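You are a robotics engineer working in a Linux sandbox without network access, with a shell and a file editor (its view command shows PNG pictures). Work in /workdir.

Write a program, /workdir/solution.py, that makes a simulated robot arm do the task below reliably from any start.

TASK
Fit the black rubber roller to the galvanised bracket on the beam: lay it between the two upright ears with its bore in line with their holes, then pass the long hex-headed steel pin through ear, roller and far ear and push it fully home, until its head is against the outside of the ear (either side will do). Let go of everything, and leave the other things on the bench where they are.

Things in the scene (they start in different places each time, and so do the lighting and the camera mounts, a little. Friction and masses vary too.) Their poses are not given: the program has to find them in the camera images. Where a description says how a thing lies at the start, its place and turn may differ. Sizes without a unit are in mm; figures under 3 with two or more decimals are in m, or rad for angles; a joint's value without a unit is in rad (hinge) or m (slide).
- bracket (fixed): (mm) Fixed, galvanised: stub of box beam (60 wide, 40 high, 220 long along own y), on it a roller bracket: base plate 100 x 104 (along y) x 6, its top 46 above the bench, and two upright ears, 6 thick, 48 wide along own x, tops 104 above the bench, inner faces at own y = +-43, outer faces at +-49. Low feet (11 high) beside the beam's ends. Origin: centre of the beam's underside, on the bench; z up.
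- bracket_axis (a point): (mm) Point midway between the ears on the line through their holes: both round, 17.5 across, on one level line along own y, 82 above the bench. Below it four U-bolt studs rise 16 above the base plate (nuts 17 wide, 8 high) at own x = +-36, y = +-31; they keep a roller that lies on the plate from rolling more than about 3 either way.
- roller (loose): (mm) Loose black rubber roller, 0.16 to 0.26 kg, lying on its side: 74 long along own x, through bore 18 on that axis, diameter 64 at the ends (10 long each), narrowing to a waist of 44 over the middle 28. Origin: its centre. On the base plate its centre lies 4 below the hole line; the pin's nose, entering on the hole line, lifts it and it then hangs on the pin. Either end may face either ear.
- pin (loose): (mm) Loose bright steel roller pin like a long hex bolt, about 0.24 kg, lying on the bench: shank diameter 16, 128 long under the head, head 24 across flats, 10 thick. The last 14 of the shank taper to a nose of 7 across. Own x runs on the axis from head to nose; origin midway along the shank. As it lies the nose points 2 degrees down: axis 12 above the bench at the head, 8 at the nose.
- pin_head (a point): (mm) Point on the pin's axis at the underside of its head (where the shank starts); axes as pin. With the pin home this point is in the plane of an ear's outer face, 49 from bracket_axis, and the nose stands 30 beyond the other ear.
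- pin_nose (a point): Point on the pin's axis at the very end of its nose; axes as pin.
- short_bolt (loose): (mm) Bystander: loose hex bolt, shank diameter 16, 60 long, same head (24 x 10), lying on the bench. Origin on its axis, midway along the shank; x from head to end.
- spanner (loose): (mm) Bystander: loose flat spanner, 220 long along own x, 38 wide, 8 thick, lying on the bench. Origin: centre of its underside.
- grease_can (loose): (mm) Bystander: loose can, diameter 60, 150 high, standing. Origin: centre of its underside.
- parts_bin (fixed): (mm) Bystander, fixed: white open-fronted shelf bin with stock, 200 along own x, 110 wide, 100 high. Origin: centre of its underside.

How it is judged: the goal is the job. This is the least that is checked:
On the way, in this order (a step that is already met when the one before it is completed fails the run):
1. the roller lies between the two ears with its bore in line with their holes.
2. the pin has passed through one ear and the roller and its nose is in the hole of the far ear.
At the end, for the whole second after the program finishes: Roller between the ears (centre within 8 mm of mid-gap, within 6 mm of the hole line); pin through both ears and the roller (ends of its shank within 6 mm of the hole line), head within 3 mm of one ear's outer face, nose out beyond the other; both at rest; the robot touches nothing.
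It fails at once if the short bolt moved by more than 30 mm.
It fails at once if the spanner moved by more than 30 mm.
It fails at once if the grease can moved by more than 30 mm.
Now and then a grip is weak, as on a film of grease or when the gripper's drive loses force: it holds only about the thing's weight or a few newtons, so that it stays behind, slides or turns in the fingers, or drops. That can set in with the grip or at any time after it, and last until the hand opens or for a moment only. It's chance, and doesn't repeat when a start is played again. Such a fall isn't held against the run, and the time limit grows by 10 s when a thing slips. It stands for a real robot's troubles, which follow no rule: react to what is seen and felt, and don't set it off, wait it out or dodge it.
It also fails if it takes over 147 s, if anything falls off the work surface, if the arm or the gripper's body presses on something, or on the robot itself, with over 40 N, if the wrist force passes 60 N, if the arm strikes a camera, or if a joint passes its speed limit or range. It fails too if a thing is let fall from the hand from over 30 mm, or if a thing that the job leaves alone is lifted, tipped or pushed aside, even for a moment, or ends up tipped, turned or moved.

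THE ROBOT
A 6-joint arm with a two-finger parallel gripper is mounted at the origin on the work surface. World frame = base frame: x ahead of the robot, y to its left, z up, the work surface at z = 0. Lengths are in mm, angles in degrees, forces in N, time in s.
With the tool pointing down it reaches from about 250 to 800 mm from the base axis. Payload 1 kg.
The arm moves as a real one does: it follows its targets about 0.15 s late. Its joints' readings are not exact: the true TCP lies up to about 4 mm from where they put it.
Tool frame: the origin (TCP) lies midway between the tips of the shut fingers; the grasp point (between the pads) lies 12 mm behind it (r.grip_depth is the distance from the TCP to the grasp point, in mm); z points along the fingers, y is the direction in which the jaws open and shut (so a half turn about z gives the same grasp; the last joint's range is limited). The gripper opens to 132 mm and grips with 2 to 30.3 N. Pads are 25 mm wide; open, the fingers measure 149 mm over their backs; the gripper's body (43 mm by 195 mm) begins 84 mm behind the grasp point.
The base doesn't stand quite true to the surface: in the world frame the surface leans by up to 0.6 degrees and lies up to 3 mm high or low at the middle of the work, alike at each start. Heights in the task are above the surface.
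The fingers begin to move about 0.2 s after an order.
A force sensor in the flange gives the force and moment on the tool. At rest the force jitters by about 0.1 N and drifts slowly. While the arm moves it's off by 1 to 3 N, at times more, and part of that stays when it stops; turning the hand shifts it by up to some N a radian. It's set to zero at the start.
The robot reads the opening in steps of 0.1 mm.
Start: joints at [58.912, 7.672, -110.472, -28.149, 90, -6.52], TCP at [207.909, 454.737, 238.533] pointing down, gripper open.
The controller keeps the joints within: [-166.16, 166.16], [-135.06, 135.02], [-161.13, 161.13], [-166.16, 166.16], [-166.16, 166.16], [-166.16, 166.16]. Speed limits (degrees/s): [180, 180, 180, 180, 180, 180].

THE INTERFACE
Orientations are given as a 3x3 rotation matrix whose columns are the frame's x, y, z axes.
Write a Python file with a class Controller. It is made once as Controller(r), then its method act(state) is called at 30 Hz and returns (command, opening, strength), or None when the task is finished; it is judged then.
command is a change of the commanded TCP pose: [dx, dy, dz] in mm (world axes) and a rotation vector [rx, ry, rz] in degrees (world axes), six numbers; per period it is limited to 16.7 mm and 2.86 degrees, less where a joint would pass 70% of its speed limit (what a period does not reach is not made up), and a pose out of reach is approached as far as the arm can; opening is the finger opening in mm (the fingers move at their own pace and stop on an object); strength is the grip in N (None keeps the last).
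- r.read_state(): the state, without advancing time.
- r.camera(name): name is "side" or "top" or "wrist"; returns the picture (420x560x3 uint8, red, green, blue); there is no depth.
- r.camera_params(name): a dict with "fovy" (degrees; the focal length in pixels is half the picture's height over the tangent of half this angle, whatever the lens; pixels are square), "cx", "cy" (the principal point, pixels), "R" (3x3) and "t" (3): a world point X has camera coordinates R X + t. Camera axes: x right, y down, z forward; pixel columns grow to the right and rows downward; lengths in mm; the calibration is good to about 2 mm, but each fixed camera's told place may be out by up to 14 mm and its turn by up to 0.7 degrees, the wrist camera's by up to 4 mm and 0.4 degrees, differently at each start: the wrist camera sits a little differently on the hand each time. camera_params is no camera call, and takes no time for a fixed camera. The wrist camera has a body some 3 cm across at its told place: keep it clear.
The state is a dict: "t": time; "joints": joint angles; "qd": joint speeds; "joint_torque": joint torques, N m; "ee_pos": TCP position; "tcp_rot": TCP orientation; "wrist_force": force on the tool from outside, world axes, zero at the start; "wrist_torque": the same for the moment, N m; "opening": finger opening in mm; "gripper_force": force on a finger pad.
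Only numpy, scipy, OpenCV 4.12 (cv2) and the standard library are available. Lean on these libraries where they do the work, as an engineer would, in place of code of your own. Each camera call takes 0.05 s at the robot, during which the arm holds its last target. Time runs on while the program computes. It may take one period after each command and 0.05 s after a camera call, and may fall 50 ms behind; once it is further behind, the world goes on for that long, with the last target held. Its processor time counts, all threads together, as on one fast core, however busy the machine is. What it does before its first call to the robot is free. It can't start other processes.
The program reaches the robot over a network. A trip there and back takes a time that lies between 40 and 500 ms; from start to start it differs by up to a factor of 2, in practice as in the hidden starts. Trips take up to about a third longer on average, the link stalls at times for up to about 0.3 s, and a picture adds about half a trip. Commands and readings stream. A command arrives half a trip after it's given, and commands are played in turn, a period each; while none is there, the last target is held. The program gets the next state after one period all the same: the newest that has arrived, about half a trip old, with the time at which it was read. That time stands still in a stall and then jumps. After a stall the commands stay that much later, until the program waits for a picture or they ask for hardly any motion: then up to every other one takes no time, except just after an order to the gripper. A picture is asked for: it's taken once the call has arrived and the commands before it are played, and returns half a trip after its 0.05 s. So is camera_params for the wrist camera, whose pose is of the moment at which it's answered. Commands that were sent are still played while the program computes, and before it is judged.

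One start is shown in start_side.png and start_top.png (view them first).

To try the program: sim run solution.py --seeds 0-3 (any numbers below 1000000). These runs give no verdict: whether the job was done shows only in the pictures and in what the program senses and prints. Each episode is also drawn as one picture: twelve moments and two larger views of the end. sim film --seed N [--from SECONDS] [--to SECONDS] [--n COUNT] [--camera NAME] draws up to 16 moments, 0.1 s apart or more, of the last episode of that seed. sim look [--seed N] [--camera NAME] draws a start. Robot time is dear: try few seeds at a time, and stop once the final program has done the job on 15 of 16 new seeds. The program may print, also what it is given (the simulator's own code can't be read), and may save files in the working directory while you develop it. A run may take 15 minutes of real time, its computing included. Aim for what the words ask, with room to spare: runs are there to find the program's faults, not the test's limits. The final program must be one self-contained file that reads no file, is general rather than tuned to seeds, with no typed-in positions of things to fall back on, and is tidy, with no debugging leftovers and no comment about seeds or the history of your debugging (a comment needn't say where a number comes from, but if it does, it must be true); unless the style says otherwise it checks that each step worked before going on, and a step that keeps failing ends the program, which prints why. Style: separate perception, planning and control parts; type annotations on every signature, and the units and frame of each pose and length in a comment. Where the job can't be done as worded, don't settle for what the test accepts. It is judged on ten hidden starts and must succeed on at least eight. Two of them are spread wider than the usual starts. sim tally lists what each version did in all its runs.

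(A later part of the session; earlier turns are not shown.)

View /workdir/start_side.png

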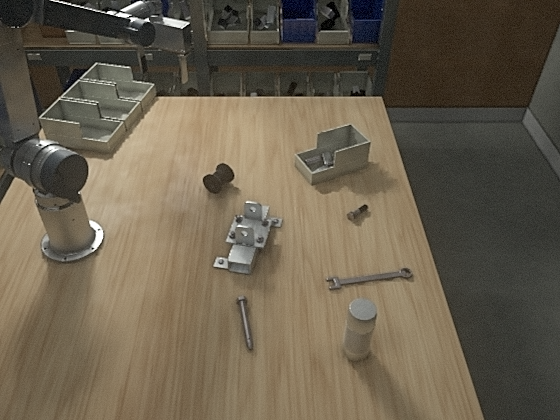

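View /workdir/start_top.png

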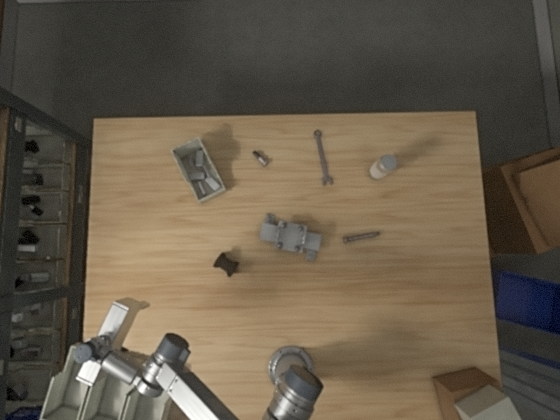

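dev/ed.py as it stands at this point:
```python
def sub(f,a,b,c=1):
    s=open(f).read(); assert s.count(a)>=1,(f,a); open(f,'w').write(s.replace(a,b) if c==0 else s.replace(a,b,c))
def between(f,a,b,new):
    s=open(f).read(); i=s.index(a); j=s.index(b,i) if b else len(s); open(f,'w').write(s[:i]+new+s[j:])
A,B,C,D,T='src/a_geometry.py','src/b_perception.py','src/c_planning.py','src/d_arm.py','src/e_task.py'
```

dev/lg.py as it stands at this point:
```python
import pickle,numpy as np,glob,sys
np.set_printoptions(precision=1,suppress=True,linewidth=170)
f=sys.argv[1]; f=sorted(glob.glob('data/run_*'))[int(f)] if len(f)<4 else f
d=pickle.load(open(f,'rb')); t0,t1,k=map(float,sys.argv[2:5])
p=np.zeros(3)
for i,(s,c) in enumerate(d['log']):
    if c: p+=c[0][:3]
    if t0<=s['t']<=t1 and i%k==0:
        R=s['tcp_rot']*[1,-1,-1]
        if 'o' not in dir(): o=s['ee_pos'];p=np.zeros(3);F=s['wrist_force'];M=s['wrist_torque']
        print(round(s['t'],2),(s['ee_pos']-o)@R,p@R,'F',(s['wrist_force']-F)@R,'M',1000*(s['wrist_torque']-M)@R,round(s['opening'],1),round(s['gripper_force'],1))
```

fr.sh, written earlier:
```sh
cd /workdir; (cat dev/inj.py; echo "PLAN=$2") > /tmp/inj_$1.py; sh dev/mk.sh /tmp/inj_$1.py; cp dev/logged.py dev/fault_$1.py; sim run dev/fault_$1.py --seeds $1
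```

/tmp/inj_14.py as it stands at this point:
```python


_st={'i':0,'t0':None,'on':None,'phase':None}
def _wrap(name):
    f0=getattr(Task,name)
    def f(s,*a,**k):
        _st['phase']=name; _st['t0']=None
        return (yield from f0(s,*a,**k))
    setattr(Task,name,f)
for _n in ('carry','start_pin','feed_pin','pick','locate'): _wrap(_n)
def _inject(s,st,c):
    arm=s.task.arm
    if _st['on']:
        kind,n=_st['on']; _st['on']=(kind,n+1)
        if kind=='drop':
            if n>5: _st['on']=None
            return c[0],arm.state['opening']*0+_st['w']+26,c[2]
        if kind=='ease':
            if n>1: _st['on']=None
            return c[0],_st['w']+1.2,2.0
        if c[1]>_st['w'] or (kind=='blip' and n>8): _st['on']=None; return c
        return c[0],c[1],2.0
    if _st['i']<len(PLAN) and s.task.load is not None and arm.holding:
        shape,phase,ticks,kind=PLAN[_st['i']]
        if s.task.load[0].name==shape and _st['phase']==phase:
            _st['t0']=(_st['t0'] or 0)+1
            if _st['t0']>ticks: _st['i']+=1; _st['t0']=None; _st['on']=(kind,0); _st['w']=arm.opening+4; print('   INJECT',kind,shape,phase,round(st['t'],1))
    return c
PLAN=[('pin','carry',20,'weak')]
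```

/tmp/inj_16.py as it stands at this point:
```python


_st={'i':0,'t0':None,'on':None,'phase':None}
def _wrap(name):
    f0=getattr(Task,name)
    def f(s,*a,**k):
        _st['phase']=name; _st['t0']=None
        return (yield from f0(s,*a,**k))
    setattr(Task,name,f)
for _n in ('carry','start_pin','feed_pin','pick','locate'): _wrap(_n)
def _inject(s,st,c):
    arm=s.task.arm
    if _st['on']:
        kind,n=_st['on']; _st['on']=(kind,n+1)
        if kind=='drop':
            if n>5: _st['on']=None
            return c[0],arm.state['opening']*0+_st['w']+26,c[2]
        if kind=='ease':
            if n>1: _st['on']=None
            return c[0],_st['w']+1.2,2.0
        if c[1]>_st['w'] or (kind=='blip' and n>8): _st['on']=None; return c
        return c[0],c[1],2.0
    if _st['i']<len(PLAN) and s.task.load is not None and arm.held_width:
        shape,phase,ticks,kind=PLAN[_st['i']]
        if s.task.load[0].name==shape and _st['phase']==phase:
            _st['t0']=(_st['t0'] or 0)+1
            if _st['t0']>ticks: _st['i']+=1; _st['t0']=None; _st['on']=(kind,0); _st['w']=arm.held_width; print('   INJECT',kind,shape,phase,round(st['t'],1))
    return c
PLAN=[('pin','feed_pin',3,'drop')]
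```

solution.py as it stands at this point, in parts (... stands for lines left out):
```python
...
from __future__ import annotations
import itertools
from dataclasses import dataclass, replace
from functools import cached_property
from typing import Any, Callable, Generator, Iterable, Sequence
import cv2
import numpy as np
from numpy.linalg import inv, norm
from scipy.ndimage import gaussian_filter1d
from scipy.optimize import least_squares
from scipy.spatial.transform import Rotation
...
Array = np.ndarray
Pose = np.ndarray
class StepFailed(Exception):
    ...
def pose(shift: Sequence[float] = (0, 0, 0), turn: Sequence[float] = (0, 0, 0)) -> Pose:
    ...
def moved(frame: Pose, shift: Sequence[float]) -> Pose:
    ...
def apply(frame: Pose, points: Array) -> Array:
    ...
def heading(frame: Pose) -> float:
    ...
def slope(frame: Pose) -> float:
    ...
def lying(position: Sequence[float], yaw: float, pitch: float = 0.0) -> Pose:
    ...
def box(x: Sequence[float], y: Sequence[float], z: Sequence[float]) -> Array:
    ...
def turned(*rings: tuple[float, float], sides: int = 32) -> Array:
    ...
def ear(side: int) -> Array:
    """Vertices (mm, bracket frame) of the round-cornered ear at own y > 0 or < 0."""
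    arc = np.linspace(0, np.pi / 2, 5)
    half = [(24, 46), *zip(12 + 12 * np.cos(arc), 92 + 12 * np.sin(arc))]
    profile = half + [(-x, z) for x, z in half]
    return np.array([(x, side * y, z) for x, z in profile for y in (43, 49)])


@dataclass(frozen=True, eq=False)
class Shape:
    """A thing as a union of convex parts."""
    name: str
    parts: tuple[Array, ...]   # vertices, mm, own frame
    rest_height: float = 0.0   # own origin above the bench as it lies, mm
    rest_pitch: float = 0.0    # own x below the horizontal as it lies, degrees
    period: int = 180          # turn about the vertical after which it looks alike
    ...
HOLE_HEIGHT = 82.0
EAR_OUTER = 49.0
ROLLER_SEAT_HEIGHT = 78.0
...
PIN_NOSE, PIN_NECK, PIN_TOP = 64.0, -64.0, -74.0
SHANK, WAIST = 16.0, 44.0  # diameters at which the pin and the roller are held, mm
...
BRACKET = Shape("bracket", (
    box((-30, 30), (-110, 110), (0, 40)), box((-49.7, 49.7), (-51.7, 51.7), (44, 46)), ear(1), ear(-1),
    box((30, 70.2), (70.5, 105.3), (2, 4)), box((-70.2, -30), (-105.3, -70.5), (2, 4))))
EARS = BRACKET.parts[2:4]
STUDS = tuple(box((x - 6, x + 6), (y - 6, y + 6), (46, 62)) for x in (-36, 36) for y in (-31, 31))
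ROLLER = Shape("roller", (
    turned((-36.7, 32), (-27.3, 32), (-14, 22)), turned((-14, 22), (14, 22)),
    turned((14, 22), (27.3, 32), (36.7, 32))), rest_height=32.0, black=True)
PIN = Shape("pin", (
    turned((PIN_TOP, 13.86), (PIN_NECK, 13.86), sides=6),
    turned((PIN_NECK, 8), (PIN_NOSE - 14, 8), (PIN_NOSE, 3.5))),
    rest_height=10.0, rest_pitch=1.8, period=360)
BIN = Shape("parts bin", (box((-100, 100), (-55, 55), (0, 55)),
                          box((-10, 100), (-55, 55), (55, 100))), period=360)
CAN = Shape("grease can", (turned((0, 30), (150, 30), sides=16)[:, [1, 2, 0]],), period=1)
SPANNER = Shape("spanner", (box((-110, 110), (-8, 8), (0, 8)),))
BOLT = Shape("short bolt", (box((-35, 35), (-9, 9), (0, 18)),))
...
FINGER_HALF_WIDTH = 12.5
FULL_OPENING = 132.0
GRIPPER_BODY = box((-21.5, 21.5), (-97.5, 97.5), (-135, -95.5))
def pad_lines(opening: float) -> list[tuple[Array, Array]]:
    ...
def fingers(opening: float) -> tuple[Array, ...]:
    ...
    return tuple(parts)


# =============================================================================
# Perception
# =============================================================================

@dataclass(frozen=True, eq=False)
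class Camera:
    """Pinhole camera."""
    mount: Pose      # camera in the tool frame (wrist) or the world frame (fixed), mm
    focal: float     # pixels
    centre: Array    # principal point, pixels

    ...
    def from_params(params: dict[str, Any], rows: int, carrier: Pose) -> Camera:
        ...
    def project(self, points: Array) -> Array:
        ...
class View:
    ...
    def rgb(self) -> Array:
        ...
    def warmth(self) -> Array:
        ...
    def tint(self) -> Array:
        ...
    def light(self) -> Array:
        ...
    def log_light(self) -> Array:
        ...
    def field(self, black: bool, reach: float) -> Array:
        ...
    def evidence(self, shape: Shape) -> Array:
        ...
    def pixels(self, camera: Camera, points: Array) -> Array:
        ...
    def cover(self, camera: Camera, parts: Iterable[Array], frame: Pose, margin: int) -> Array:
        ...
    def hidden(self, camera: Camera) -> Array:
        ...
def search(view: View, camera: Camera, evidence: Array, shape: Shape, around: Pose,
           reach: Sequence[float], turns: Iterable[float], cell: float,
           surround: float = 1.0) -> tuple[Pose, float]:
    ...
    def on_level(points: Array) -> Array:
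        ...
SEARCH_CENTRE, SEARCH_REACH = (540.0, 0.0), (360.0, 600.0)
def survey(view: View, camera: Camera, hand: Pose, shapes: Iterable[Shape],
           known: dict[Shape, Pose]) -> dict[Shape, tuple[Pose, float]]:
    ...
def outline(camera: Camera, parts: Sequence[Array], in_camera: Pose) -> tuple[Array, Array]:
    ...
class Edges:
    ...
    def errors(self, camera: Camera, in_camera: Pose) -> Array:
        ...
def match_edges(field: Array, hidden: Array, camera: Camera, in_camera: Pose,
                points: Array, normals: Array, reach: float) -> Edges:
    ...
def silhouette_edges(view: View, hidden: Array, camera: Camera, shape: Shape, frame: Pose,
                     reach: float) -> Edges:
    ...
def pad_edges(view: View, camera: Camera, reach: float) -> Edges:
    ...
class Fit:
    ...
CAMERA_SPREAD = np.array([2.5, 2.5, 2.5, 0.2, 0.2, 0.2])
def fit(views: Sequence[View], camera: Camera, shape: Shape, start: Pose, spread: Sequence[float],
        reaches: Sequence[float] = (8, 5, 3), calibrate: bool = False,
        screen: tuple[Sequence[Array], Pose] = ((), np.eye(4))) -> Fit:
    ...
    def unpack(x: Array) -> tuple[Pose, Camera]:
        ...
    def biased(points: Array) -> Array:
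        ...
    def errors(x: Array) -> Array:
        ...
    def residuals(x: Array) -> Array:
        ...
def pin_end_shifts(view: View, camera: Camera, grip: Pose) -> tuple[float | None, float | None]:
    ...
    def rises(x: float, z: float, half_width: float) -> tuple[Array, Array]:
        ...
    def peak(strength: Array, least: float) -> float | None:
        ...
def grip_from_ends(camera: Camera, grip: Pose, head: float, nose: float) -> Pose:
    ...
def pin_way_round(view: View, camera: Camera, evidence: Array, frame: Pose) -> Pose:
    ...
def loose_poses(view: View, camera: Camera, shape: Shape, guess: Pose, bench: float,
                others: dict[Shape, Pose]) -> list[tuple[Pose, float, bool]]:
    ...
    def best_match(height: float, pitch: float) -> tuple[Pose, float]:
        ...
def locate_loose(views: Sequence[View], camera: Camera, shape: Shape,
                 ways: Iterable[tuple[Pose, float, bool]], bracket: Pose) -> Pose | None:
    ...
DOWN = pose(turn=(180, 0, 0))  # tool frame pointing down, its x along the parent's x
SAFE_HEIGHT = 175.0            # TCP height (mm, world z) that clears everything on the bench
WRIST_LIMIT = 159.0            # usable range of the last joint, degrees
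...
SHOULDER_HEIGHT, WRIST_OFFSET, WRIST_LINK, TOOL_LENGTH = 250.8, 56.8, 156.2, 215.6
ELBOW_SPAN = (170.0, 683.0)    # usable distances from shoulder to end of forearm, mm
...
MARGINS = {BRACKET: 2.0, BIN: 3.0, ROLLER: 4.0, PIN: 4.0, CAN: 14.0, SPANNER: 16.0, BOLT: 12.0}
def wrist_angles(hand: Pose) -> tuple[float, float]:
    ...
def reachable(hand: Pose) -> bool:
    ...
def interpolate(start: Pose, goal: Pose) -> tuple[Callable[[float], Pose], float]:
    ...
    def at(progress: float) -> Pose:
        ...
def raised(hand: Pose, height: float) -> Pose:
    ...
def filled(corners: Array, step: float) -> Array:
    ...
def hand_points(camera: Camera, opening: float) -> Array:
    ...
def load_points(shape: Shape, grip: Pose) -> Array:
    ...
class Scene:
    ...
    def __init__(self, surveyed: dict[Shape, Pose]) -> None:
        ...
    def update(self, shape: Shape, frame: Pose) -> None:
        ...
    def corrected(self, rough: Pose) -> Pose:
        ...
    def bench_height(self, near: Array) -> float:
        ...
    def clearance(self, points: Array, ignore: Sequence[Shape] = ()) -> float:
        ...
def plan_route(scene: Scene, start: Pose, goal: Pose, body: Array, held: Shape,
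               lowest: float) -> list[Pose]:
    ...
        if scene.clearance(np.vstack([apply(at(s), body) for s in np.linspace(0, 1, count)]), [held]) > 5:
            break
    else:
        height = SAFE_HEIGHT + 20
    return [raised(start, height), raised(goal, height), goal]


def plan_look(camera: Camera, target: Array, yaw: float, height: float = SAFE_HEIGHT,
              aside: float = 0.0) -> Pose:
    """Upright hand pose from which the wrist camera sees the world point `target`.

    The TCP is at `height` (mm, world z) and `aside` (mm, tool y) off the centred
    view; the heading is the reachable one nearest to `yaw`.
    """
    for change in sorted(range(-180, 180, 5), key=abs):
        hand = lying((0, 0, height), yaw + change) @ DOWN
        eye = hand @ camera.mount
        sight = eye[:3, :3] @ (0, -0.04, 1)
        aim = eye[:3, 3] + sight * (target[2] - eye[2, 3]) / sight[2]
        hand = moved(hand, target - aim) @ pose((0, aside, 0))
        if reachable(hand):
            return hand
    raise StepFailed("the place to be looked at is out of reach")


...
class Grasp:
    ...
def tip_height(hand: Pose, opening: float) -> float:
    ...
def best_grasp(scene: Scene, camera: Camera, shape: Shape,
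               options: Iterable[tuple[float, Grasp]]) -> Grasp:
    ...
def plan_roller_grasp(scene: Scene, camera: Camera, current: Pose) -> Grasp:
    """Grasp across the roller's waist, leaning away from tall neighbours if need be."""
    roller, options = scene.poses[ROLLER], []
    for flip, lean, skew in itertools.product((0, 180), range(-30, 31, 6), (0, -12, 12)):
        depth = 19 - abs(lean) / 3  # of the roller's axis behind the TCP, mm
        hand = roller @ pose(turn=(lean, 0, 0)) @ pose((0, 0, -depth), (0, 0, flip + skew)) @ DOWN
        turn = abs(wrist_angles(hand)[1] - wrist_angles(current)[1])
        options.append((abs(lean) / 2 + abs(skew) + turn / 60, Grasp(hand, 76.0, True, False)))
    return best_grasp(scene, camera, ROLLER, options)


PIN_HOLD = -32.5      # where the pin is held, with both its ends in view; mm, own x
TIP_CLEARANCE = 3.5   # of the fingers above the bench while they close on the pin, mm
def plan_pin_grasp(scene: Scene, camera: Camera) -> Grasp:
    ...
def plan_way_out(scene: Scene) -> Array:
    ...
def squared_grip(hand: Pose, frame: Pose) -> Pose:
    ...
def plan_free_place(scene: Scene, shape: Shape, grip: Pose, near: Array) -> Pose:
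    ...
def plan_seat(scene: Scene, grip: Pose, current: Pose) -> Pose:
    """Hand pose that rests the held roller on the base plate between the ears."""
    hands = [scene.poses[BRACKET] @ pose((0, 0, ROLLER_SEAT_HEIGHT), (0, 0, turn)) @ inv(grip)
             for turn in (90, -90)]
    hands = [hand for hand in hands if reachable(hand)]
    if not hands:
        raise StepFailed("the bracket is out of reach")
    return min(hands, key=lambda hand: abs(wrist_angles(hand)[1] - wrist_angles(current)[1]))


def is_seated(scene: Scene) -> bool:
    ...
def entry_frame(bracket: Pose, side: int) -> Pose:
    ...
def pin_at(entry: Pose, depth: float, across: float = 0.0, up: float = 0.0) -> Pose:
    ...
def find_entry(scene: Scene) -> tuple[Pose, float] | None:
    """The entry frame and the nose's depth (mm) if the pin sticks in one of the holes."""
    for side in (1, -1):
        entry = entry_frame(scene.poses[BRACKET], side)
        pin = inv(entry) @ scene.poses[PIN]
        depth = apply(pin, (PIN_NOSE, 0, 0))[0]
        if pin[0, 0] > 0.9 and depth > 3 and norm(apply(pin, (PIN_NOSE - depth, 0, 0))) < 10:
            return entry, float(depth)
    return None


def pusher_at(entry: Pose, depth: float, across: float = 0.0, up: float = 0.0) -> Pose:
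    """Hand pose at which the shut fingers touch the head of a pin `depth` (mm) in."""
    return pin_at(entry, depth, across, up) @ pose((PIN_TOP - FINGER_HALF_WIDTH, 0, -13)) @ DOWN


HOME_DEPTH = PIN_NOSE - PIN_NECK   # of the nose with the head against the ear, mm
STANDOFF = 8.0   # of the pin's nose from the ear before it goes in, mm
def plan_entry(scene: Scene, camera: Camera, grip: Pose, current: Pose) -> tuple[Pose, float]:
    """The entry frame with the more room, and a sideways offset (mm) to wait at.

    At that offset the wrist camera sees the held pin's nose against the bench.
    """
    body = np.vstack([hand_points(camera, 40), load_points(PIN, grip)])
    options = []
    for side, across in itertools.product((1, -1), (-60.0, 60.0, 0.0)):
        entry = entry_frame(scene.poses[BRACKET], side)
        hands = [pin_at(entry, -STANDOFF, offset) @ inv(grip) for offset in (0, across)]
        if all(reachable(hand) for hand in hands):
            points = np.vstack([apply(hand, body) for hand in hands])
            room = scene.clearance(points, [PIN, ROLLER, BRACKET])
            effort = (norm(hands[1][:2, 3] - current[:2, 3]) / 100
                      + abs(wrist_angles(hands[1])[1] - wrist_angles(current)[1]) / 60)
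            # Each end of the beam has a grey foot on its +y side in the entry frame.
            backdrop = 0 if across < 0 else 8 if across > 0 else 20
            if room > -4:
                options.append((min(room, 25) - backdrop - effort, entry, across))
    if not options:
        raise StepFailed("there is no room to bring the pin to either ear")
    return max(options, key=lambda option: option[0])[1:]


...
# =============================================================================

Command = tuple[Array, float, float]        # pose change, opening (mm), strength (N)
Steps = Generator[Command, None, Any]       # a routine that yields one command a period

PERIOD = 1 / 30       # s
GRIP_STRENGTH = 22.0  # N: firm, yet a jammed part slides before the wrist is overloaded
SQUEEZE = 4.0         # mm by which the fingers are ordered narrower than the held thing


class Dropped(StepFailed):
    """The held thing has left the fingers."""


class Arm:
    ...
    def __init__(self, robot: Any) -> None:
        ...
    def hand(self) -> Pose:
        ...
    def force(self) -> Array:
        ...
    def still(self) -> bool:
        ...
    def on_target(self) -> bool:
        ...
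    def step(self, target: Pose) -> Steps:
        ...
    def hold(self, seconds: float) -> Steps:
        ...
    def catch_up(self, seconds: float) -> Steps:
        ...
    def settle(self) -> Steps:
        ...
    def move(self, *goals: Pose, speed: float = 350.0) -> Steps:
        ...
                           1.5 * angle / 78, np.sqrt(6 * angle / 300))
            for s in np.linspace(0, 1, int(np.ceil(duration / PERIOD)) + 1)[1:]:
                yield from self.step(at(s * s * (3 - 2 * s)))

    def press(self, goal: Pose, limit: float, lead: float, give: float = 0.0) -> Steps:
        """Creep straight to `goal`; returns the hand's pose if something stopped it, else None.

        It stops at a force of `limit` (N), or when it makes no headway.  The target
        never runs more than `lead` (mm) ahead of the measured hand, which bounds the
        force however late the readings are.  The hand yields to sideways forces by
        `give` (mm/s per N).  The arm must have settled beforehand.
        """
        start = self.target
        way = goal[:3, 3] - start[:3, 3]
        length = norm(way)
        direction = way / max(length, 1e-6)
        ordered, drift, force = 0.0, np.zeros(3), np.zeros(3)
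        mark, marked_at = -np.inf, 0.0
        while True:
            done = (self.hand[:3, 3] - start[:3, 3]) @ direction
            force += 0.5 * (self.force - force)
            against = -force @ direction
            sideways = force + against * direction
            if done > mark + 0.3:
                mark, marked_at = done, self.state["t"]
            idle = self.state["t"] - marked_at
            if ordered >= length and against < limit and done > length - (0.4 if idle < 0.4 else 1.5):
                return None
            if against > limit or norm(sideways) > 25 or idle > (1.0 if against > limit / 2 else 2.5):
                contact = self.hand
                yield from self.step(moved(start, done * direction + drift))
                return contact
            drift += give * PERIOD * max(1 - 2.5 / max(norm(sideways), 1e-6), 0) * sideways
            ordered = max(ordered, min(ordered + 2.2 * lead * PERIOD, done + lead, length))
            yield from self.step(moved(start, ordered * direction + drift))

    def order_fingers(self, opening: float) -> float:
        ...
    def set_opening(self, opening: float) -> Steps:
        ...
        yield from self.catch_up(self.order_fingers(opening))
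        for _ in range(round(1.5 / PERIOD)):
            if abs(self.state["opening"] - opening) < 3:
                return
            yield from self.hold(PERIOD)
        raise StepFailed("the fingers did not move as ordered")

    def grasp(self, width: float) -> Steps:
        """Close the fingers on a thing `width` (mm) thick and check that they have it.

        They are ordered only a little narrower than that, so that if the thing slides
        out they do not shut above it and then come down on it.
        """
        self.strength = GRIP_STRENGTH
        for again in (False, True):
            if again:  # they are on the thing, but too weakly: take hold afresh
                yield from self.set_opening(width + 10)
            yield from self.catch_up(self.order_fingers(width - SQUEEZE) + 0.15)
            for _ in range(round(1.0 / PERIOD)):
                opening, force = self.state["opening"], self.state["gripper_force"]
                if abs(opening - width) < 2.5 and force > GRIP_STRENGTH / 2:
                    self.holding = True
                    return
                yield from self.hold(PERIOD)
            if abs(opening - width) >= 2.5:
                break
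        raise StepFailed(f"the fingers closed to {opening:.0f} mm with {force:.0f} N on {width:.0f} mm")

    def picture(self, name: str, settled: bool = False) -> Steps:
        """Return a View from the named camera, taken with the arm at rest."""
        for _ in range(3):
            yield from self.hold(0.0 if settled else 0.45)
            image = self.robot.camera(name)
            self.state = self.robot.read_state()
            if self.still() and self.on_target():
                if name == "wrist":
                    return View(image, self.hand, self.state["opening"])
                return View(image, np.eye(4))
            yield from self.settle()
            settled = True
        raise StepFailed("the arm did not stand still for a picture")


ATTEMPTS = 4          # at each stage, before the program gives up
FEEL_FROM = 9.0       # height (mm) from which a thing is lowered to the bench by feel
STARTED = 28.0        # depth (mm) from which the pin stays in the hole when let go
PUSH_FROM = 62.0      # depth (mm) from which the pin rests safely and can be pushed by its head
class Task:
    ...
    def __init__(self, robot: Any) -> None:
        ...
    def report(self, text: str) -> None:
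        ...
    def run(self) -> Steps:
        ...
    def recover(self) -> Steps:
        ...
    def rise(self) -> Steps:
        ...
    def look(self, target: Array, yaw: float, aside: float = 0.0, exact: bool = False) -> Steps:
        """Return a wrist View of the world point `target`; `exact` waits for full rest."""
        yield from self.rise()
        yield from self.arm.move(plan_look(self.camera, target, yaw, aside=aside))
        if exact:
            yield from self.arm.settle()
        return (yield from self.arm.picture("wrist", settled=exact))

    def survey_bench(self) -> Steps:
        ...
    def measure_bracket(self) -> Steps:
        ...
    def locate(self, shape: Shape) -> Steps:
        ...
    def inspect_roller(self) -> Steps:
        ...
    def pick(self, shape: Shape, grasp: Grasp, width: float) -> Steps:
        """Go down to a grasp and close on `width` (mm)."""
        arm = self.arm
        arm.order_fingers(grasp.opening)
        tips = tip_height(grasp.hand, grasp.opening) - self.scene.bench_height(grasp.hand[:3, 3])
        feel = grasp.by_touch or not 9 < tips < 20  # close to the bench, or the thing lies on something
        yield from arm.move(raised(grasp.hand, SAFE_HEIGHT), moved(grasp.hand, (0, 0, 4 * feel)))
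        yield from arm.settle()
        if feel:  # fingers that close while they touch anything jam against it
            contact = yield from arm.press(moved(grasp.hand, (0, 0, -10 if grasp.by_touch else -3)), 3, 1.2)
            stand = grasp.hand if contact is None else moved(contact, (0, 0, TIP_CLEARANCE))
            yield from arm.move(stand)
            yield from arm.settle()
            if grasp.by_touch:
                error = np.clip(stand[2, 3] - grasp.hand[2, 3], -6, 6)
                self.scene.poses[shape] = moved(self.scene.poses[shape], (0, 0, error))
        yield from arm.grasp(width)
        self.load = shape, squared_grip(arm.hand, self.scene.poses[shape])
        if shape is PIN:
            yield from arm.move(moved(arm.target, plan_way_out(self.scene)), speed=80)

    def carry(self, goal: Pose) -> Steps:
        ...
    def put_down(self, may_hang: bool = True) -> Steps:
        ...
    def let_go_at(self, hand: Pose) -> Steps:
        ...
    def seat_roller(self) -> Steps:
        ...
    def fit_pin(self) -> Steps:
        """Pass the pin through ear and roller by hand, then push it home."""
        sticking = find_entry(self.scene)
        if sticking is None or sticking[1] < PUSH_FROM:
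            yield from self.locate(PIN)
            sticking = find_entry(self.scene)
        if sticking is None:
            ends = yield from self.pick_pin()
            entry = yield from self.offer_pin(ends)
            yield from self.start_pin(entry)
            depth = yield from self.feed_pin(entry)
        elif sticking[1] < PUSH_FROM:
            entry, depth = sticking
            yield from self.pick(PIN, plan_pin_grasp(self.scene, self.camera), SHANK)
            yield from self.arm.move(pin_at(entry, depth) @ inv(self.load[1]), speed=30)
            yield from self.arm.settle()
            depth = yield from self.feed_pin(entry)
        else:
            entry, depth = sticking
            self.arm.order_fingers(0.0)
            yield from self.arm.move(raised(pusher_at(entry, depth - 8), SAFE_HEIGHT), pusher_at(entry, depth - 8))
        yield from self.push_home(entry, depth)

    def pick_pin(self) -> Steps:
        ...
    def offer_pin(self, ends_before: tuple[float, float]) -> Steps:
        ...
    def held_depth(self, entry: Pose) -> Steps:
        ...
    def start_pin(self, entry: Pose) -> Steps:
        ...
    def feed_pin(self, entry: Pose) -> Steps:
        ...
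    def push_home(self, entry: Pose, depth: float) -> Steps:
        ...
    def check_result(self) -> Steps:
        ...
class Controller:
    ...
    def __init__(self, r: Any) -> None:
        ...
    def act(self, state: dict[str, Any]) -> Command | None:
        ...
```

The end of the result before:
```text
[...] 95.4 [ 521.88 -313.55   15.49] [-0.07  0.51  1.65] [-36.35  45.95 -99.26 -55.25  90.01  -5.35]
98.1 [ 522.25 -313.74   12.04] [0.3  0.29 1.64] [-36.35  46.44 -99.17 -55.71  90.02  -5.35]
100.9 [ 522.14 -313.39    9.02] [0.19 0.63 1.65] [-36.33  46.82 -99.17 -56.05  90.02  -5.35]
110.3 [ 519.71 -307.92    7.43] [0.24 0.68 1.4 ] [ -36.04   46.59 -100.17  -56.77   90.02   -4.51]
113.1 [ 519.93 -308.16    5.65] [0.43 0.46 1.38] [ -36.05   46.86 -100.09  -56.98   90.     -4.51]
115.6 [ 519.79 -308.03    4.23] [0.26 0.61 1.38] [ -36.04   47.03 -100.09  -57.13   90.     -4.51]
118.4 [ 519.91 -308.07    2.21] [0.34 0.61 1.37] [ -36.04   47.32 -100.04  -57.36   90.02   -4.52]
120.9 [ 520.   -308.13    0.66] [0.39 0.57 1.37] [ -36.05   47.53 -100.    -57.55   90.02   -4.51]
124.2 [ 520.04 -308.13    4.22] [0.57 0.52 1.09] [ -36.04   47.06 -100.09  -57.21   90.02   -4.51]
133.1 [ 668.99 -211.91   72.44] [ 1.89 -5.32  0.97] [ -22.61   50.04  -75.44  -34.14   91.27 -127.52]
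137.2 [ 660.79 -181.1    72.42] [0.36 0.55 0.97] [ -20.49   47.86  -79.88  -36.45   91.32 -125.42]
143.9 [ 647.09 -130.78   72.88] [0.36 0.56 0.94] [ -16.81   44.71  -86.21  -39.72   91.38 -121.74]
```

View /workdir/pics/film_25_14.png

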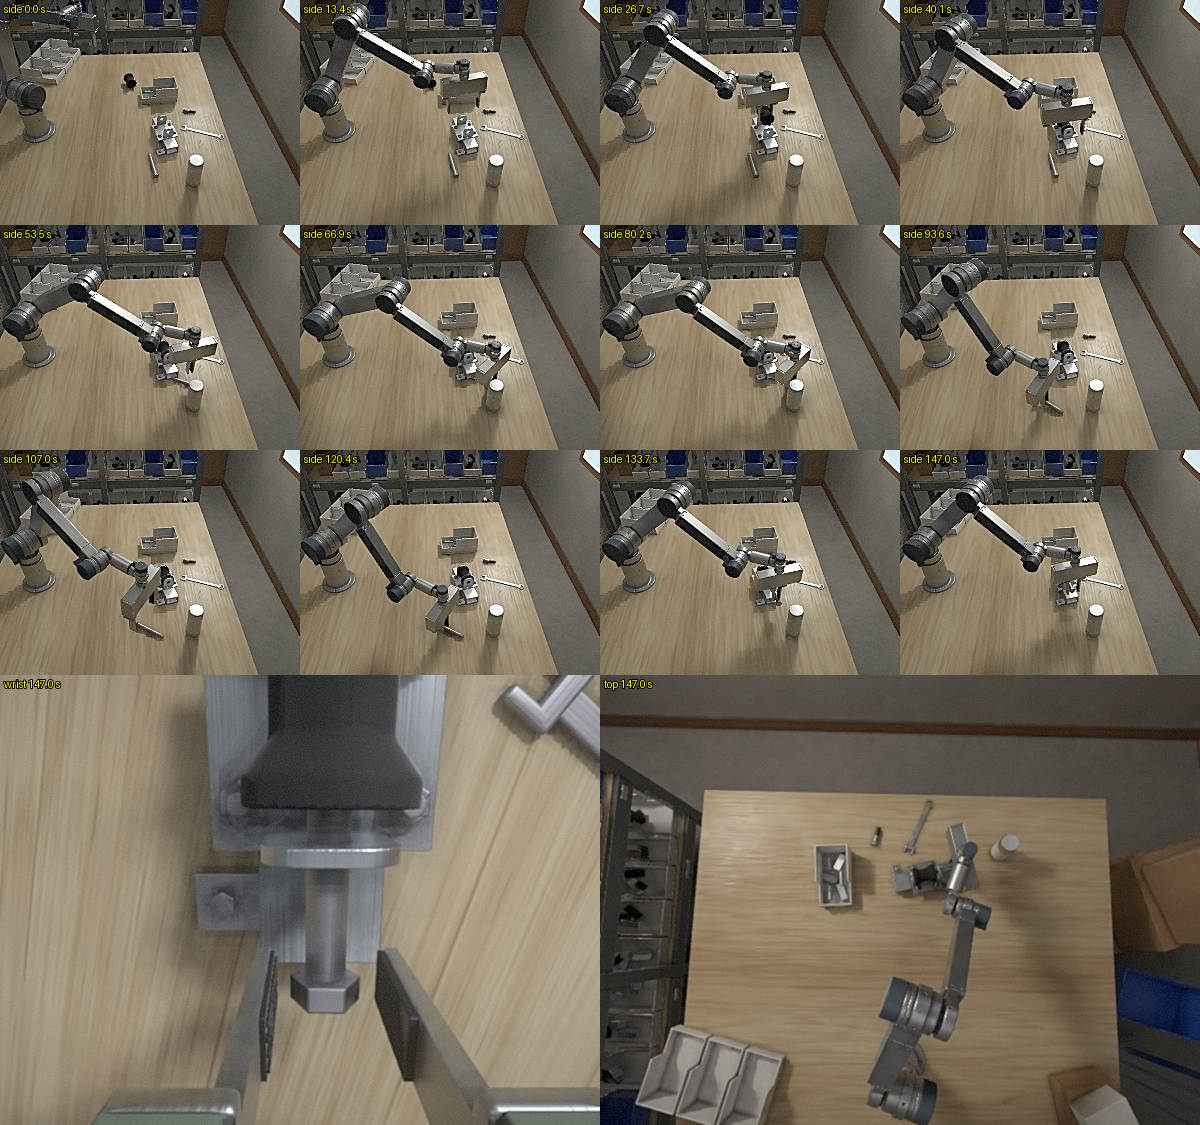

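```bash
cd /workdir; python3 - <<'E'
import sys;sys.path.insert(0,'dev')
from ed import *
sub(D,'''        It stops at a force of `limit` (N), or when it makes no headway.  The target
        never runs more than `lead` (mm) ahead of the measured hand, which bounds the
        force however late the readings are.  The hand yields to sideways forces by
        `give` (mm/s per N).  The arm must have settled beforehand.''','''        It stops at a force of `limit` (N), or when it makes no headway.  The target
        runs `lead` (mm) ahead of the measured hand, and only creeps a little beyond
        that, which bounds the force however late the readings are.  The hand yields to
        sideways forces by `give` (mm/s per N).  The arm must have settled beforehand.''')
sub(D,'''            ordered = max(ordered, min(ordered + 2.2 * lead * PERIOD, done + lead, length))
''','''            # The creep takes up the joints' friction, in which a short lead would stall.
            creep = CREEP * PERIOD * (self.state["t"] > read_at and against < limit / 2)
            read_at = self.state["t"]
            ordered = min(length, max(ordered, min(ordered + 2.2 * lead * PERIOD, done + lead),
                                      min(ordered + creep, done + lead + 1.3)))
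''')
sub(D,"mark, marked_at = -np.inf, 0.0","mark, marked_at, read_at = -np.inf, 0.0, 0.0")
sub(D,"SQUEEZE = 4.0 ","CREEP = 2.0           # mm/s: slow enough to touch the bench gently\nSQUEEZE = 4.0 ")
sub(T,'''            yield from arm.move(stand)
''','''            yield from arm.move(moved(stand, (0, 0, 7)))  # a shorter lift may not free the joints
            yield from arm.hold(0.15)
            yield from arm.move(stand)
''')
E
python3 dev/lg.py data/run_216618352.pkl 70.5 74.3 4; sim film --seed 17 --from 70 --to 74.5 --n 8 --camera wrist
```

```text
70.61 [0. 0. 0.] [0. 0. 0.] F [0. 0. 0.] M [0. 0. 0.] 29.9 0.0
70.67 [-0.1  0.  -0.2] [ 0.2 -0.   0.4] F [-0.  -0.3  0.1] M [ 2.8 -1.4 -1.2] 29.9 0.0
70.85 [-0.3  0.  -0.6] [ 1.3 -0.   2.7] F [ 0.1 -0.5  0.1] M [15.7  7.1  7.8] 29.9 0.0
70.93 [-0.3  0.  -0.7] [ 1.3 -0.   2.7] F [-0.1 -0.6 -0.1] M [28.5  2.1  5.7] 29.9 0.0
71.03 [-0.3  0.  -0.7] [ 1.3 -0.   2.7] F [-0.  -0.5 -0.3] M [22.8  0.   8.2] 29.9 0.0
71.73 [0.7 0.4 1.1] [1.3 0.  2.7] F [-0.5 -0.3 -1.1] M [ 42.1 -19.6  -7.8] 29.9 0.0
71.87 [0.8 0.3 1.5] [1.3 0.  2.7] F [-0.5 -0.1 -1. ] M [ 48.4 -21.9 -13.8] 29.9 0.0
71.95 [0.9 0.3 1.6] [1.3 0.  2.7] F [-0.5 -0.2 -1.2] M [ 51.8 -23.9  -8.7] 29.9 0.0
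72.12 [0.9 0.3 1.8] [1.3 0.  2.7] F [-0.5 -0.5 -0.8] M [ 45.7 -17.9  -4. ] 29.9 0.0
72.26 [0.9 0.3 1.8] [1.3 0.  2.7] F [-0.6 -0.3 -0.9] M [ 39.6 -20.3  -7. ] 29.9 0.0
72.9 [0.8 0.4 1.8] [1.8 0.  4. ] F [-0.7  0.4 -0.9] M [135.6  43.3  37.8] 15.7 11.6
73.08 [0.8 0.4 1.8] [ 5.5  0.  11.9] F [-0.6  0.5 -0.9] M [138.7  40.3  36.7] 15.7 11.4
73.21 [0.8 0.2 1.9] [10.5  0.  22.6] F [-0.   0.7 -1. ] M [181.    6.4  59.8] 15.7 11.4
73.4 [0.8 0.2 1.9] [14.2  0.  30.5] F [-0.1  0.6 -1.2] M [192.3  -7.8  66.4] 15.7 11.4
73.51 [0.8 0.2 1.9] [14.8  0.  31.7] F [-0.3  0.8 -0.9] M [180.4  -4.3  54.2] 15.7 11.4
73.67 [2.2 0.8 4.6] [14.8  0.1 31.7] F [-1.2 -0.5 -2. ] M [55.4 57.2  1.6] 15.7 11.4
73.77 [ 5.   0.5 10.2] [14.8  0.1 31.7] F [-0.5  0.4 -2.6] M [81.  52.5 18. ] 15.7 11.4
73.92 [ 9.7 -0.3 20.5] [14.7 -0.  31.7] F [-0.7 -0.8 -0.9] M [ 22.3 -46.5 -20.2] 13.5 0.0
74.07 [13.6 -0.9 29.3] [14.7 -0.1 31.8] F [-0.4 -0.2  0.2] M [ 36.4 -26.1 -11.7] 12.1 0.0
74.2 [14.6 -0.6 31.3] [14.7 -0.1 31.8] F [ 0.1  0.5 -1. ] M [ 39.4 -24.4  -1.6] 12.0 0.0
74.22 [14.7 -0.5 31.3] [14.7 -0.1 31.8] F [ 0.   0.2 -1.2] M [ 41.6 -18.5 -11.8] 12.0 0.0
picture: /workdir/pics/part_5_17.png
```

```bash
cd /workdir; python3 - <<'E'
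import sys;sys.path.insert(0,'dev')
from ed import *
sub(D,"force > GRIP_STRENGTH / 2:","force > 0.8 * GRIP_STRENGTH:")
sub(C,"if pin[0, 0] > 0.9 and depth > 3 and norm(apply(pin, (PIN_NOSE - depth, 0, 0))) < 10:","if pin[0, 0] > 0.8 and depth > 3 and norm(apply(pin, (PIN_NOSE - depth, 0, 0))) < 20:")
sub(C,'''def pusher_at(''','''def aimed_at(entry: Pose, pin: Pose) -> Pose:
    """World pose of a pin that sticks in a hole, turned about its hold point to pass through it."""
    hold = apply(pin, (PIN_HOLD, 0, 0))
    x, y, z = apply(entry, (3, 0, 0)) - hold
    yaw, pitch = np.degrees([np.arctan2(y, x), np.arctan2(-z, np.hypot(x, y))])
    return lying(hold, yaw, pitch) @ pose((-PIN_HOLD, 0, 0))


def pusher_at(''')
sub(T,'''            entry, depth = sticking
            yield from self.pick(PIN''','''            entry, depth = sticking
            self.scene.poses[PIN] = aimed_at(entry, self.scene.poses[PIN])
            yield from self.pick(PIN''')
E
sh dev/fr.sh 14 "[('pin','carry',20,'weak')]" > /tmp/o14 2>&1;  sh dev/fr.sh 18 "[('pin','feed_pin',3,'drop')]" >/tmp/o17 2>&1; cat /tmp/o14 /tmp/o17
```

```text
seed 14: ran (111.81 s, 2.1 s of it while the program computed)
  peaks (forces smoothed over 0.04 s; joint_speed as a share of its limit): {'wrist_N': 19.99, 'joint_speed': 0.47}
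  printed:
          fit bracket 3 [630.15 -67.53  -3.69] moved [-1.2   0.78 -3.69] yaw 14.9 pitch 0.3 sup 0.99
          fit roller 2 [457.03 374.65  23.97] moved [ 3.23 -0.28 -4.33] yaw 105.5 pitch 0.1 sup 0.89
          fit roller 1 [630.52 -67.55 142.31] moved [-0.34  0.03  0.23] yaw 104.9 pitch 0.4 sup 1.00
          press 28.7-30.4 gf 22 hit off goal [0.09 0.12 4.06] F [-1.8 -2.8  5.3]
          fit roller 1 [631.4  -67.71  73.76] moved [-0.42 -0.75 -0.54] yaw 105.0 pitch 0.2 sup 0.74
     33.6 s  roller seated
          fit pin 2 [ 560.35 -234.39    7.42] moved [1.5  0.63 1.57] yaw 100.0 pitch 1.8 sup 0.88
          press 43.0-46.1 gf 2 hit off goal [-0.21  0.11  8.43] F [2.7 2.  3.6]
          ends [-0.3, -1.9] grip [32.89 -0.   -6.54]
       INJECT weak pin carry 51.0
          ends [None, None] grip [32.89 -0.   -6.54]
     53.3 s  fitting the pin failed: the pin has slipped in the fingers
     53.4 s  emptying the hand failed: it slipped out of the fingers
          fit pin 2 [ 714.17 -198.94    7.03] moved [ 2.99  0.49 -0.11] yaw 159.0 pitch 1.8 sup 0.96
          press 60.7-64.0 gf 2 hit off goal [-0.12  0.03  7.48] F [4.  2.  4.6]
     67.6 s  fitting the pin failed: the fingers closed to 20 mm with 22 N on 16 mm
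          fit pin 2 [ 715.87 -201.47    6.53] moved [ 1.07  0.6  -0.18] yaw 156.2 pitch 1.8 sup 0.78
          press 86.7-89.6 gf 2 hit off goal [ 0.02 -0.09  8.03] F [4.3 2.2 4.5]
     93.3 s  fitting the pin failed: the fingers closed to 21 mm with 22 N on 16 mm
          fit pin 2 [ 721.21 -199.76    6.  ] moved [ 3.56  0.06 -1.17] yaw 148.8 pitch 1.7 sup 0.87
          press 101.7-104.6 gf 2 hit off goal [-0.1   0.13  8.54] F [5.3 2.1 4.6]
    108.2 s  fitting the pin failed: the fingers closed to 21 mm with 19 N on 16 mm
    110.0 s  gave up: fitting the pin failed 4 times
    saved data/run_216808597.pkl
seed 14 drawn, picture: /workdir/pics/film_27_14.png
1 run
seed 18: ran (91.22 s, 1.12 s of it while the program computed)
  peaks (forces smoothed over 0.04 s; joint_speed as a share of its limit): {'wrist_N': 34.49, 'joint_speed': 0.43}
  printed:
          fit bracket 3 [467.87  82.56  -3.95] moved [ 1.79 -2.15 -3.95] yaw 163.7 pitch -0.3 sup 0.99
          fit roller 2 [554.69 398.69  24.24] moved [ 2.24  1.4  -3.81] yaw 62.2 pitch 0.1 sup 0.94
          fit roller 1 [468.49  83.71 140.78] moved [ 0.7  -0.02 -1.15] yaw 73.7 pitch 1.0 sup 0.99
          press 24.1-25.6 gf 22 hit off goal [-0.25  0.17  3.85] F [ 0.5 -3.9  6.7]
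          fit roller 1 [465.19  82.96  73.54] moved [ 0.66 -3.04 -0.52] yaw -106.2 pitch -0.1 sup 0.94
     28.4 s  roller seated
          fit pin 2 [ 417.62 -436.58    9.2 ] moved [2.9  1.01 4.3 ] yaw 157.9 pitch 1.8 sup 0.84
          press 36.1-38.7 gf 4 hit off goal [ 0.53 -0.29  8.28] F [ 6.8 -2.7  8.1]
          ends [1.1, -0.4] grip [31.56 -0.   -6.9 ]
          ends [0.9, -0.4] grip [31.56 -0.   -6.9 ]
          press 51.2-54.5 gf 22 free off goal [-0.39 -0.01 -0.3 ] F [-0.3  0.  -0.3] [-1.4  2.6  0.3] [-1.9  3.7  0.4] [-2.   3.8  0.6]
          ends [0.2, None] grip [31.57 -0.   -6.23]
       INJECT drop pin feed_pin 55.6
     56.6 s  fitting the pin failed: it slipped out of the fingers
          fit pin 2 [490.   185.56   4.88] moved [ 1.69  0.9  -0.89] yaw -110.8 pitch 1.8 sup 0.38
          fit pin 2 [493.87 162.84  65.83] moved [-13.8   -0.34  -6.32] yaw -106.9 pitch -18.5 sup 0.59
          fit pin 2 [495.   166.72  54.26] moved [29.63  4.48 19.21] yaw -107.3 pitch -16.3 sup 0.53
          fit pin 2 [495.   168.1   64.54] moved [22.58  3.02 21.59] yaw -107.8 pitch -23.2 sup 0.59
          fit pin 2 [494.36 164.83  57.08] moved [-2.52  2.95 11.32] yaw -107.3 pitch -15.7 sup 0.49
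          press 64.3-67.3 gf 0 free off goal [ 0.01 -0.29  0.31] F [-0.6  0.5  0.2]
          press 71.6-76.9 gf 22 free off goal [-0.58  0.45  0.35] F [-2.8  1.2  0.7] [-3.5  2.3  2.5] [-5.3  3.2  3.3] [-5.6  3.7  3.1]
          ends [1.8, None] grip [ 32.88  -0.   -11.21]
          press 81.1-87.1 gf 8 hit off goal [-7.9   0.09  0.57] F [-1.9 -0.   0.1] [-4.3  1.2 -2.5] [-4.2  1.2 -2.9] [-17.3   8.1 -13.3]
     87.4 s  pin home: its head was felt +1.1 mm from where it belongs
          fit roller 1 [466.56  76.82  74.41] moved [ 6.18 -0.    0.34] yaw -106.3 pitch -0.0 sup 1.00
     89.7 s  done
    saved data/run_216914146.pkl
seed 18 drawn, picture: /workdir/pics/film_28_18.png
1 run
```

```bash
cd /workdir; sim film --seed 14 --from 62 --to 92 --n 16 --camera wrist
```

View /workdir/pics/part_6_14.png

```text
picture: /workdir/pics/part_6_14.png
```

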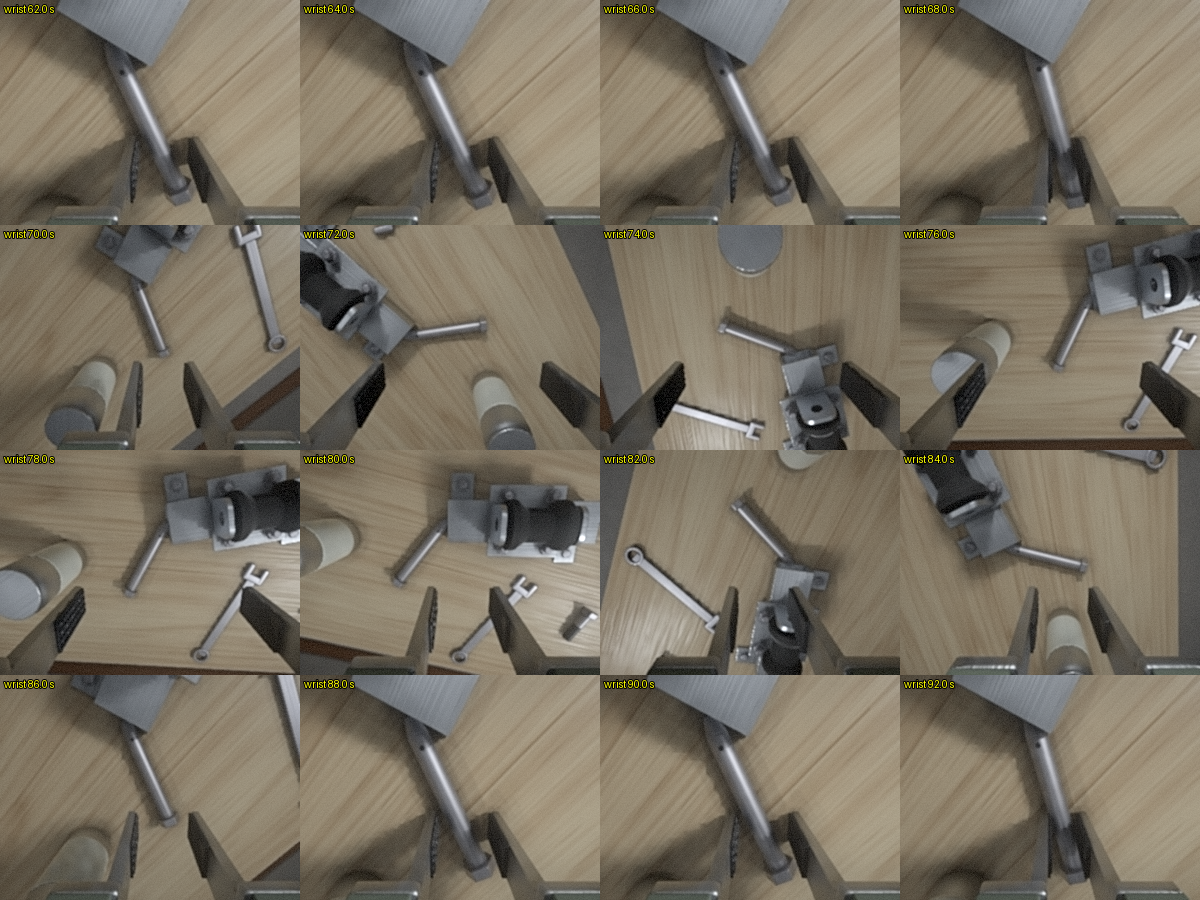

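```bash
cd /workdir; python3 - <<'E'
import sys;sys.path.insert(0,'dev')
from ed import *
between(D,"    def grasp(","    def picture",'''    def grasp(self, width: float, extra: float = 2.5) -> Steps:
        """Close the fingers on a thing `width` to `width + extra` thick (mm), and check the grip.

        They are ordered only a little narrower than that, so that if the thing slides
        out they do not shut above it and then come down on it.
        """
        self.strength = GRIP_STRENGTH
        for again in (False, True):
            if again:  # they are on the thing, but too weakly: take hold afresh
                yield from self.set_opening(width + 12)
            yield from self.catch_up(self.order_fingers(width - SQUEEZE) + 0.15)
            for _ in range(round(1.0 / PERIOD)):
                opening, force = self.state["opening"], self.state["gripper_force"]
                on_thing = -2.5 < opening - width < extra
                if on_thing and force > 0.8 * GRIP_STRENGTH:
                    self.holding = True
                    return
                yield from self.hold(PERIOD)
            if not on_thing:
                break
        raise StepFailed(f"the fingers closed to {opening:.0f} mm with {force:.0f} N on {width:.0f} mm")

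''')
between(T,"        yield from arm.grasp(width)\n","    def carry",'''        # A pin that is caught in the beam cannot turn square to the jaws until it is drawn out.
        way_out = plan_way_out(self.scene) if shape is PIN else np.zeros(3)
        yield from arm.grasp(width, 10 if way_out.any() else 2.5)
        self.load = shape, squared_grip(arm.hand, self.scene.poses[shape])
        yield from arm.move(moved(arm.target, way_out), speed=80)

''')
between(C,"def plan_look(","@dataclass\nclass Grasp",'''def wrist_travel(start: Pose, goal: Pose) -> float:
    """Angle (degrees) through which the last joint turns between two hand poses."""
    return abs(wrist_angles(goal)[1] - wrist_angles(start)[1])


def plan_look(camera: Camera, target: Array, yaw: float, aside: float, current: Pose) -> Pose:
    """Upright hand pose at the safe height from which the wrist camera sees `target` (world, mm).

    The TCP is `aside` (mm, tool y) off the centred view.  The heading is `yaw`, or
    near it if that is out of reach or means a long turn round the last joint's stop.
    """
    options = []
    for change in range(-180, 180, 5):
        hand = lying((0, 0, SAFE_HEIGHT), yaw + change) @ DOWN
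        eye = hand @ camera.mount
        sight = eye[:3, :3] @ (0, -0.04, 1)
        aim = eye[:3, 3] + sight * (target[2] - eye[2, 3]) / sight[2]
        hand = moved(hand, target - aim) @ pose((0, aside, 0))
        if reachable(hand):
            options.append((abs(change) + wrist_travel(current, hand) / 7, hand))
    if not options:
        raise StepFailed("the place to be looked at is out of reach")
    return min(options, key=lambda option: option[0])[1]


''')
sub(C,'''        turn = abs(wrist_angles(hand)[1] - wrist_angles(current)[1])
        options.append((abs(lean) / 2 + abs(skew) + turn / 60, Grasp(hand, 76.0, True, False)))''','''        cost = abs(lean) / 2 + abs(skew) + wrist_travel(current, hand) / 60
        options.append((cost, Grasp(hand, 76.0, usable=True, by_touch=False)))''')
sub(C,"key=lambda hand: abs(wrist_angles(hand)[1] - wrist_angles(current)[1]))","key=lambda hand: wrist_travel(current, hand))")
sub(C,'''            effort = (norm(hands[1][:2, 3] - current[:2, 3]) / 100
                      + abs(wrist_angles(hands[1])[1] - wrist_angles(current)[1]) / 60)''','''            effort = norm(hands[1][:2, 3] - current[:2, 3]) / 100 + wrist_travel(current, hands[1]) / 60''')
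sub(T,"plan_look(self.camera, target, yaw, aside=aside)","plan_look(self.camera, target, yaw, aside, self.arm.target)")
E
sh dev/fr.sh 14 "[('pin','carry',20,'weak')]" > /tmp/o14 2>&1;  sh dev/fr.sh 19 "[('roller','carry',30,'weak'),('pin','carry',35,'blip')]" >/tmp/o17 2>&1; cat /tmp/o14 /tmp/o17
```

```text
seed 14: ran (135.92 s, 1.42 s of it while the program computed)
  peaks (forces smoothed over 0.04 s; joint_speed as a share of its limit): {'wrist_N': 22.78, 'joint_speed': 0.47}
  printed:
          fit bracket 3 [630.14 -67.55  -3.64] moved [-1.21  0.76 -3.64] yaw 14.9 pitch 0.3 sup 0.99
          fit roller 2 [457.04 374.65  24.02] moved [ 3.24 -0.3  -4.34] yaw 105.5 pitch 0.1 sup 0.89
          fit roller 1 [630.51 -67.59 142.33] moved [-0.34  0.03  0.2 ] yaw 104.9 pitch 0.3 sup 1.00
          press 28.7-30.4 gf 22 hit off goal [0.09 0.1  4.02] F [-1.7 -2.9  5.1]
          fit roller 1 [631.45 -67.81  74.09] moved [-0.51 -0.78 -0.26] yaw 105.1 pitch 0.2 sup 0.73
     33.6 s  roller seated
          fit pin 2 [ 560.38 -234.36    7.58] moved [1.54 0.59 1.67] yaw 100.1 pitch 1.8 sup 0.88
          press 43.0-46.2 gf 2 hit off goal [-0.24  0.13  8.28] F [2.1 1.4 3.3]
          ends [-0.3, -1.9] grip [32.84 -0.   -6.55]
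       INJECT weak pin carry 51.1
          ends [None, None] grip [32.84 -0.   -6.55]
     53.4 s  fitting the pin failed: the pin has slipped in the fingers
     53.4 s  emptying the hand failed: it slipped out of the fingers
          fit pin 2 [ 714.49 -199.16    7.11] moved [ 3.57  0.84 -0.1 ] yaw 159.2 pitch 1.8 sup 0.95
          press 60.8-64.1 gf 2 hit off goal [-0.12  0.06  7.37] F [3.8 2.1 4.9]
     71.4 s  fitting the pin failed: the arm did not reach its target
          press 79.4-84.3 gf 11 free off goal [0.25 0.32 0.87] F [-1.1  0.5  1.3]
          fit pin 2 [ 545.54 -331.4     8.55] moved [ 1.62 -0.07  1.34] yaw -29.4 pitch 1.8 sup 0.88
          press 92.5-96.7 gf 2 hit off goal [0.19 0.44 7.79] F [-2.3  0.5  3.6]
          ends [0.4, -0.6] grip [31.89 -0.   -6.2 ]
          ends [0.8, -0.6] grip [31.89 -0.   -6.2 ]
          press 107.6-112.1 gf 22 free off goal [-0.34  0.12  0.46] F [-0.8  0.5  0.3] [-2.4  3.   3. ] [-1.9  3.8  3.5] [-2.4  3.5  3.4]
          ends [0.6, None] grip [31.74 -0.   -5.48]
          press 113.4-119.0 gf 22 free off goal [-0.24  0.37  0.68] F [-2.1  3.   4. ] [-2.2  2.2  3.1] [-2.7  1.2  1.6] [-3.3  1.1  1.3]
          ends [0.2, None] grip [31.74 -0.   -5.48]
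          press 124.1-131.4 gf 8 hit off goal [-9.38  0.16  1.63] F [-1.   0.4 -0.3] [-3.3 -0.2 -2.1] [-2.6 -0.6 -1.8] [-15.8  -7.1  -9.3]
    131.7 s  pin home: its head was felt -0.4 mm from where it belongs
          fit roller 1 [628.81 -62.11  75.14] moved [5.68 0.31 0.78] yaw 104.8 pitch 0.1 sup 0.81
    134.3 s  done
    saved data/run_217074712.pkl
seed 14 drawn, picture: /workdir/pics/film_29_14.png
1 run
seed 19: ran (114.07 s, 0.89 s of it while the program computed)
  peaks (forces smoothed over 0.04 s; joint_speed as a share of its limit): {'wrist_N': 24.51, 'joint_speed': 0.43}
  printed:
          fit bracket 3 [452.68 -51.32  -2.85] moved [-0.42  0.73 -2.85] yaw 162.9 pitch -0.3 sup 1.00
          fit roller 2 [507.71 316.72  23.73] moved [ 3.15  0.58 -5.42] yaw 130.3 pitch 0.1 sup 0.90
       INJECT weak roller carry 21.0
          fit roller 1 [453.03 -51.48 142.61] moved [-0.61 -0.11 -0.36] yaw 72.8 pitch 0.3 sup 0.96
          press 26.6-28.4 gf 2 hit off goal [-0.09  0.18  3.54] F [-0.5 -2.9  6.1]
          fit roller 1 [452.87 -51.28  74.38] moved [ 0.07 -0.28 -0.77] yaw -107.2 pitch -0.3 sup 0.92
     31.5 s  roller seated
          fit pin 2 [ 538.28 -286.43    6.05] moved [ 2.17  0.5  -0.14] yaw -153.2 pitch 1.8 sup 0.84
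          press 38.5-40.6 gf 2 hit off goal [ 0.08 -0.16  9.77] F [ 2.4 -2.1  4.8]
          ends [5.9, -0.0] grip [32.   -0.   -6.96]
          press 46.1-48.6 gf 22 hit off goal [-0.55  0.57  1.99] F [ 0.9 -1.6  6.6]
     49.6 s  fitting the pin failed: the pin did not come up level
          fit pin 2 [ 538.79 -285.43    7.09] moved [3.46 0.73 1.14] yaw -153.2 pitch 1.8 sup 0.76
          press 57.5-60.2 gf 4 hit off goal [-0.07  0.01  8.7 ] F [ 3.  -4.6  8.4]
          ends [2.2, 0.6] grip [32.61 -0.   -6.9 ]
       INJECT blip pin carry 65.7
     67.8 s  fitting the pin failed: it slipped out of the fingers
          fit pin 2 [529.85 146.3    6.22] moved [ 4.85 -3.02 -0.17] yaw -57.6 pitch 1.9 sup 0.74
          press 75.8-79.2 gf 2 hit off goal [-0.12  0.63  6.3 ] F [-0.5 -2.4  5.4]
          ends [3.3, 1.8] grip [32.48 -0.   -5.29]
          ends [3.5, 1.9] grip [32.48 -0.   -5.29]
          press 87.8-91.8 gf 22 free off goal [-0.26  0.02 -0.31] F [0.  0.8 0.1] [-0.6  0.6  0.4] [-1.4  1.1  0.4] [-0.8  1.4  0.6]
          ends [-0.2, None] grip [34.89 -0.   -4.36]
          press 92.9-98.3 gf 22 free off goal [-0.35  0.1  -0.25] F [-0.9  1.4  0.8] [-1.5  1.9  1.4] [-2.8  2.7  2.4] [-2.7  3.5  2.8]
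          ends [0.3, None] grip [34.89 -0.   -4.36]
          press 103.1-109.7 gf 8 hit off goal [-7.69 -0.38  0.29] F [-1.1  0.4 -0.2] [-2.7  1.3 -1.5] [-2.9  2.1 -0.5] [-17.    3.9  -3.7]
    110.0 s  pin home: its head was felt +1.3 mm from where it belongs
          fit roller 1 [451.45 -56.72  75.36] moved [ 5.69 -0.04  0.2 ] yaw -107.4 pitch 0.1 sup 0.97
    112.5 s  done
    saved data/run_217194630.pkl
seed 19 drawn, picture: /workdir/pics/film_30_19.png
1 run
```

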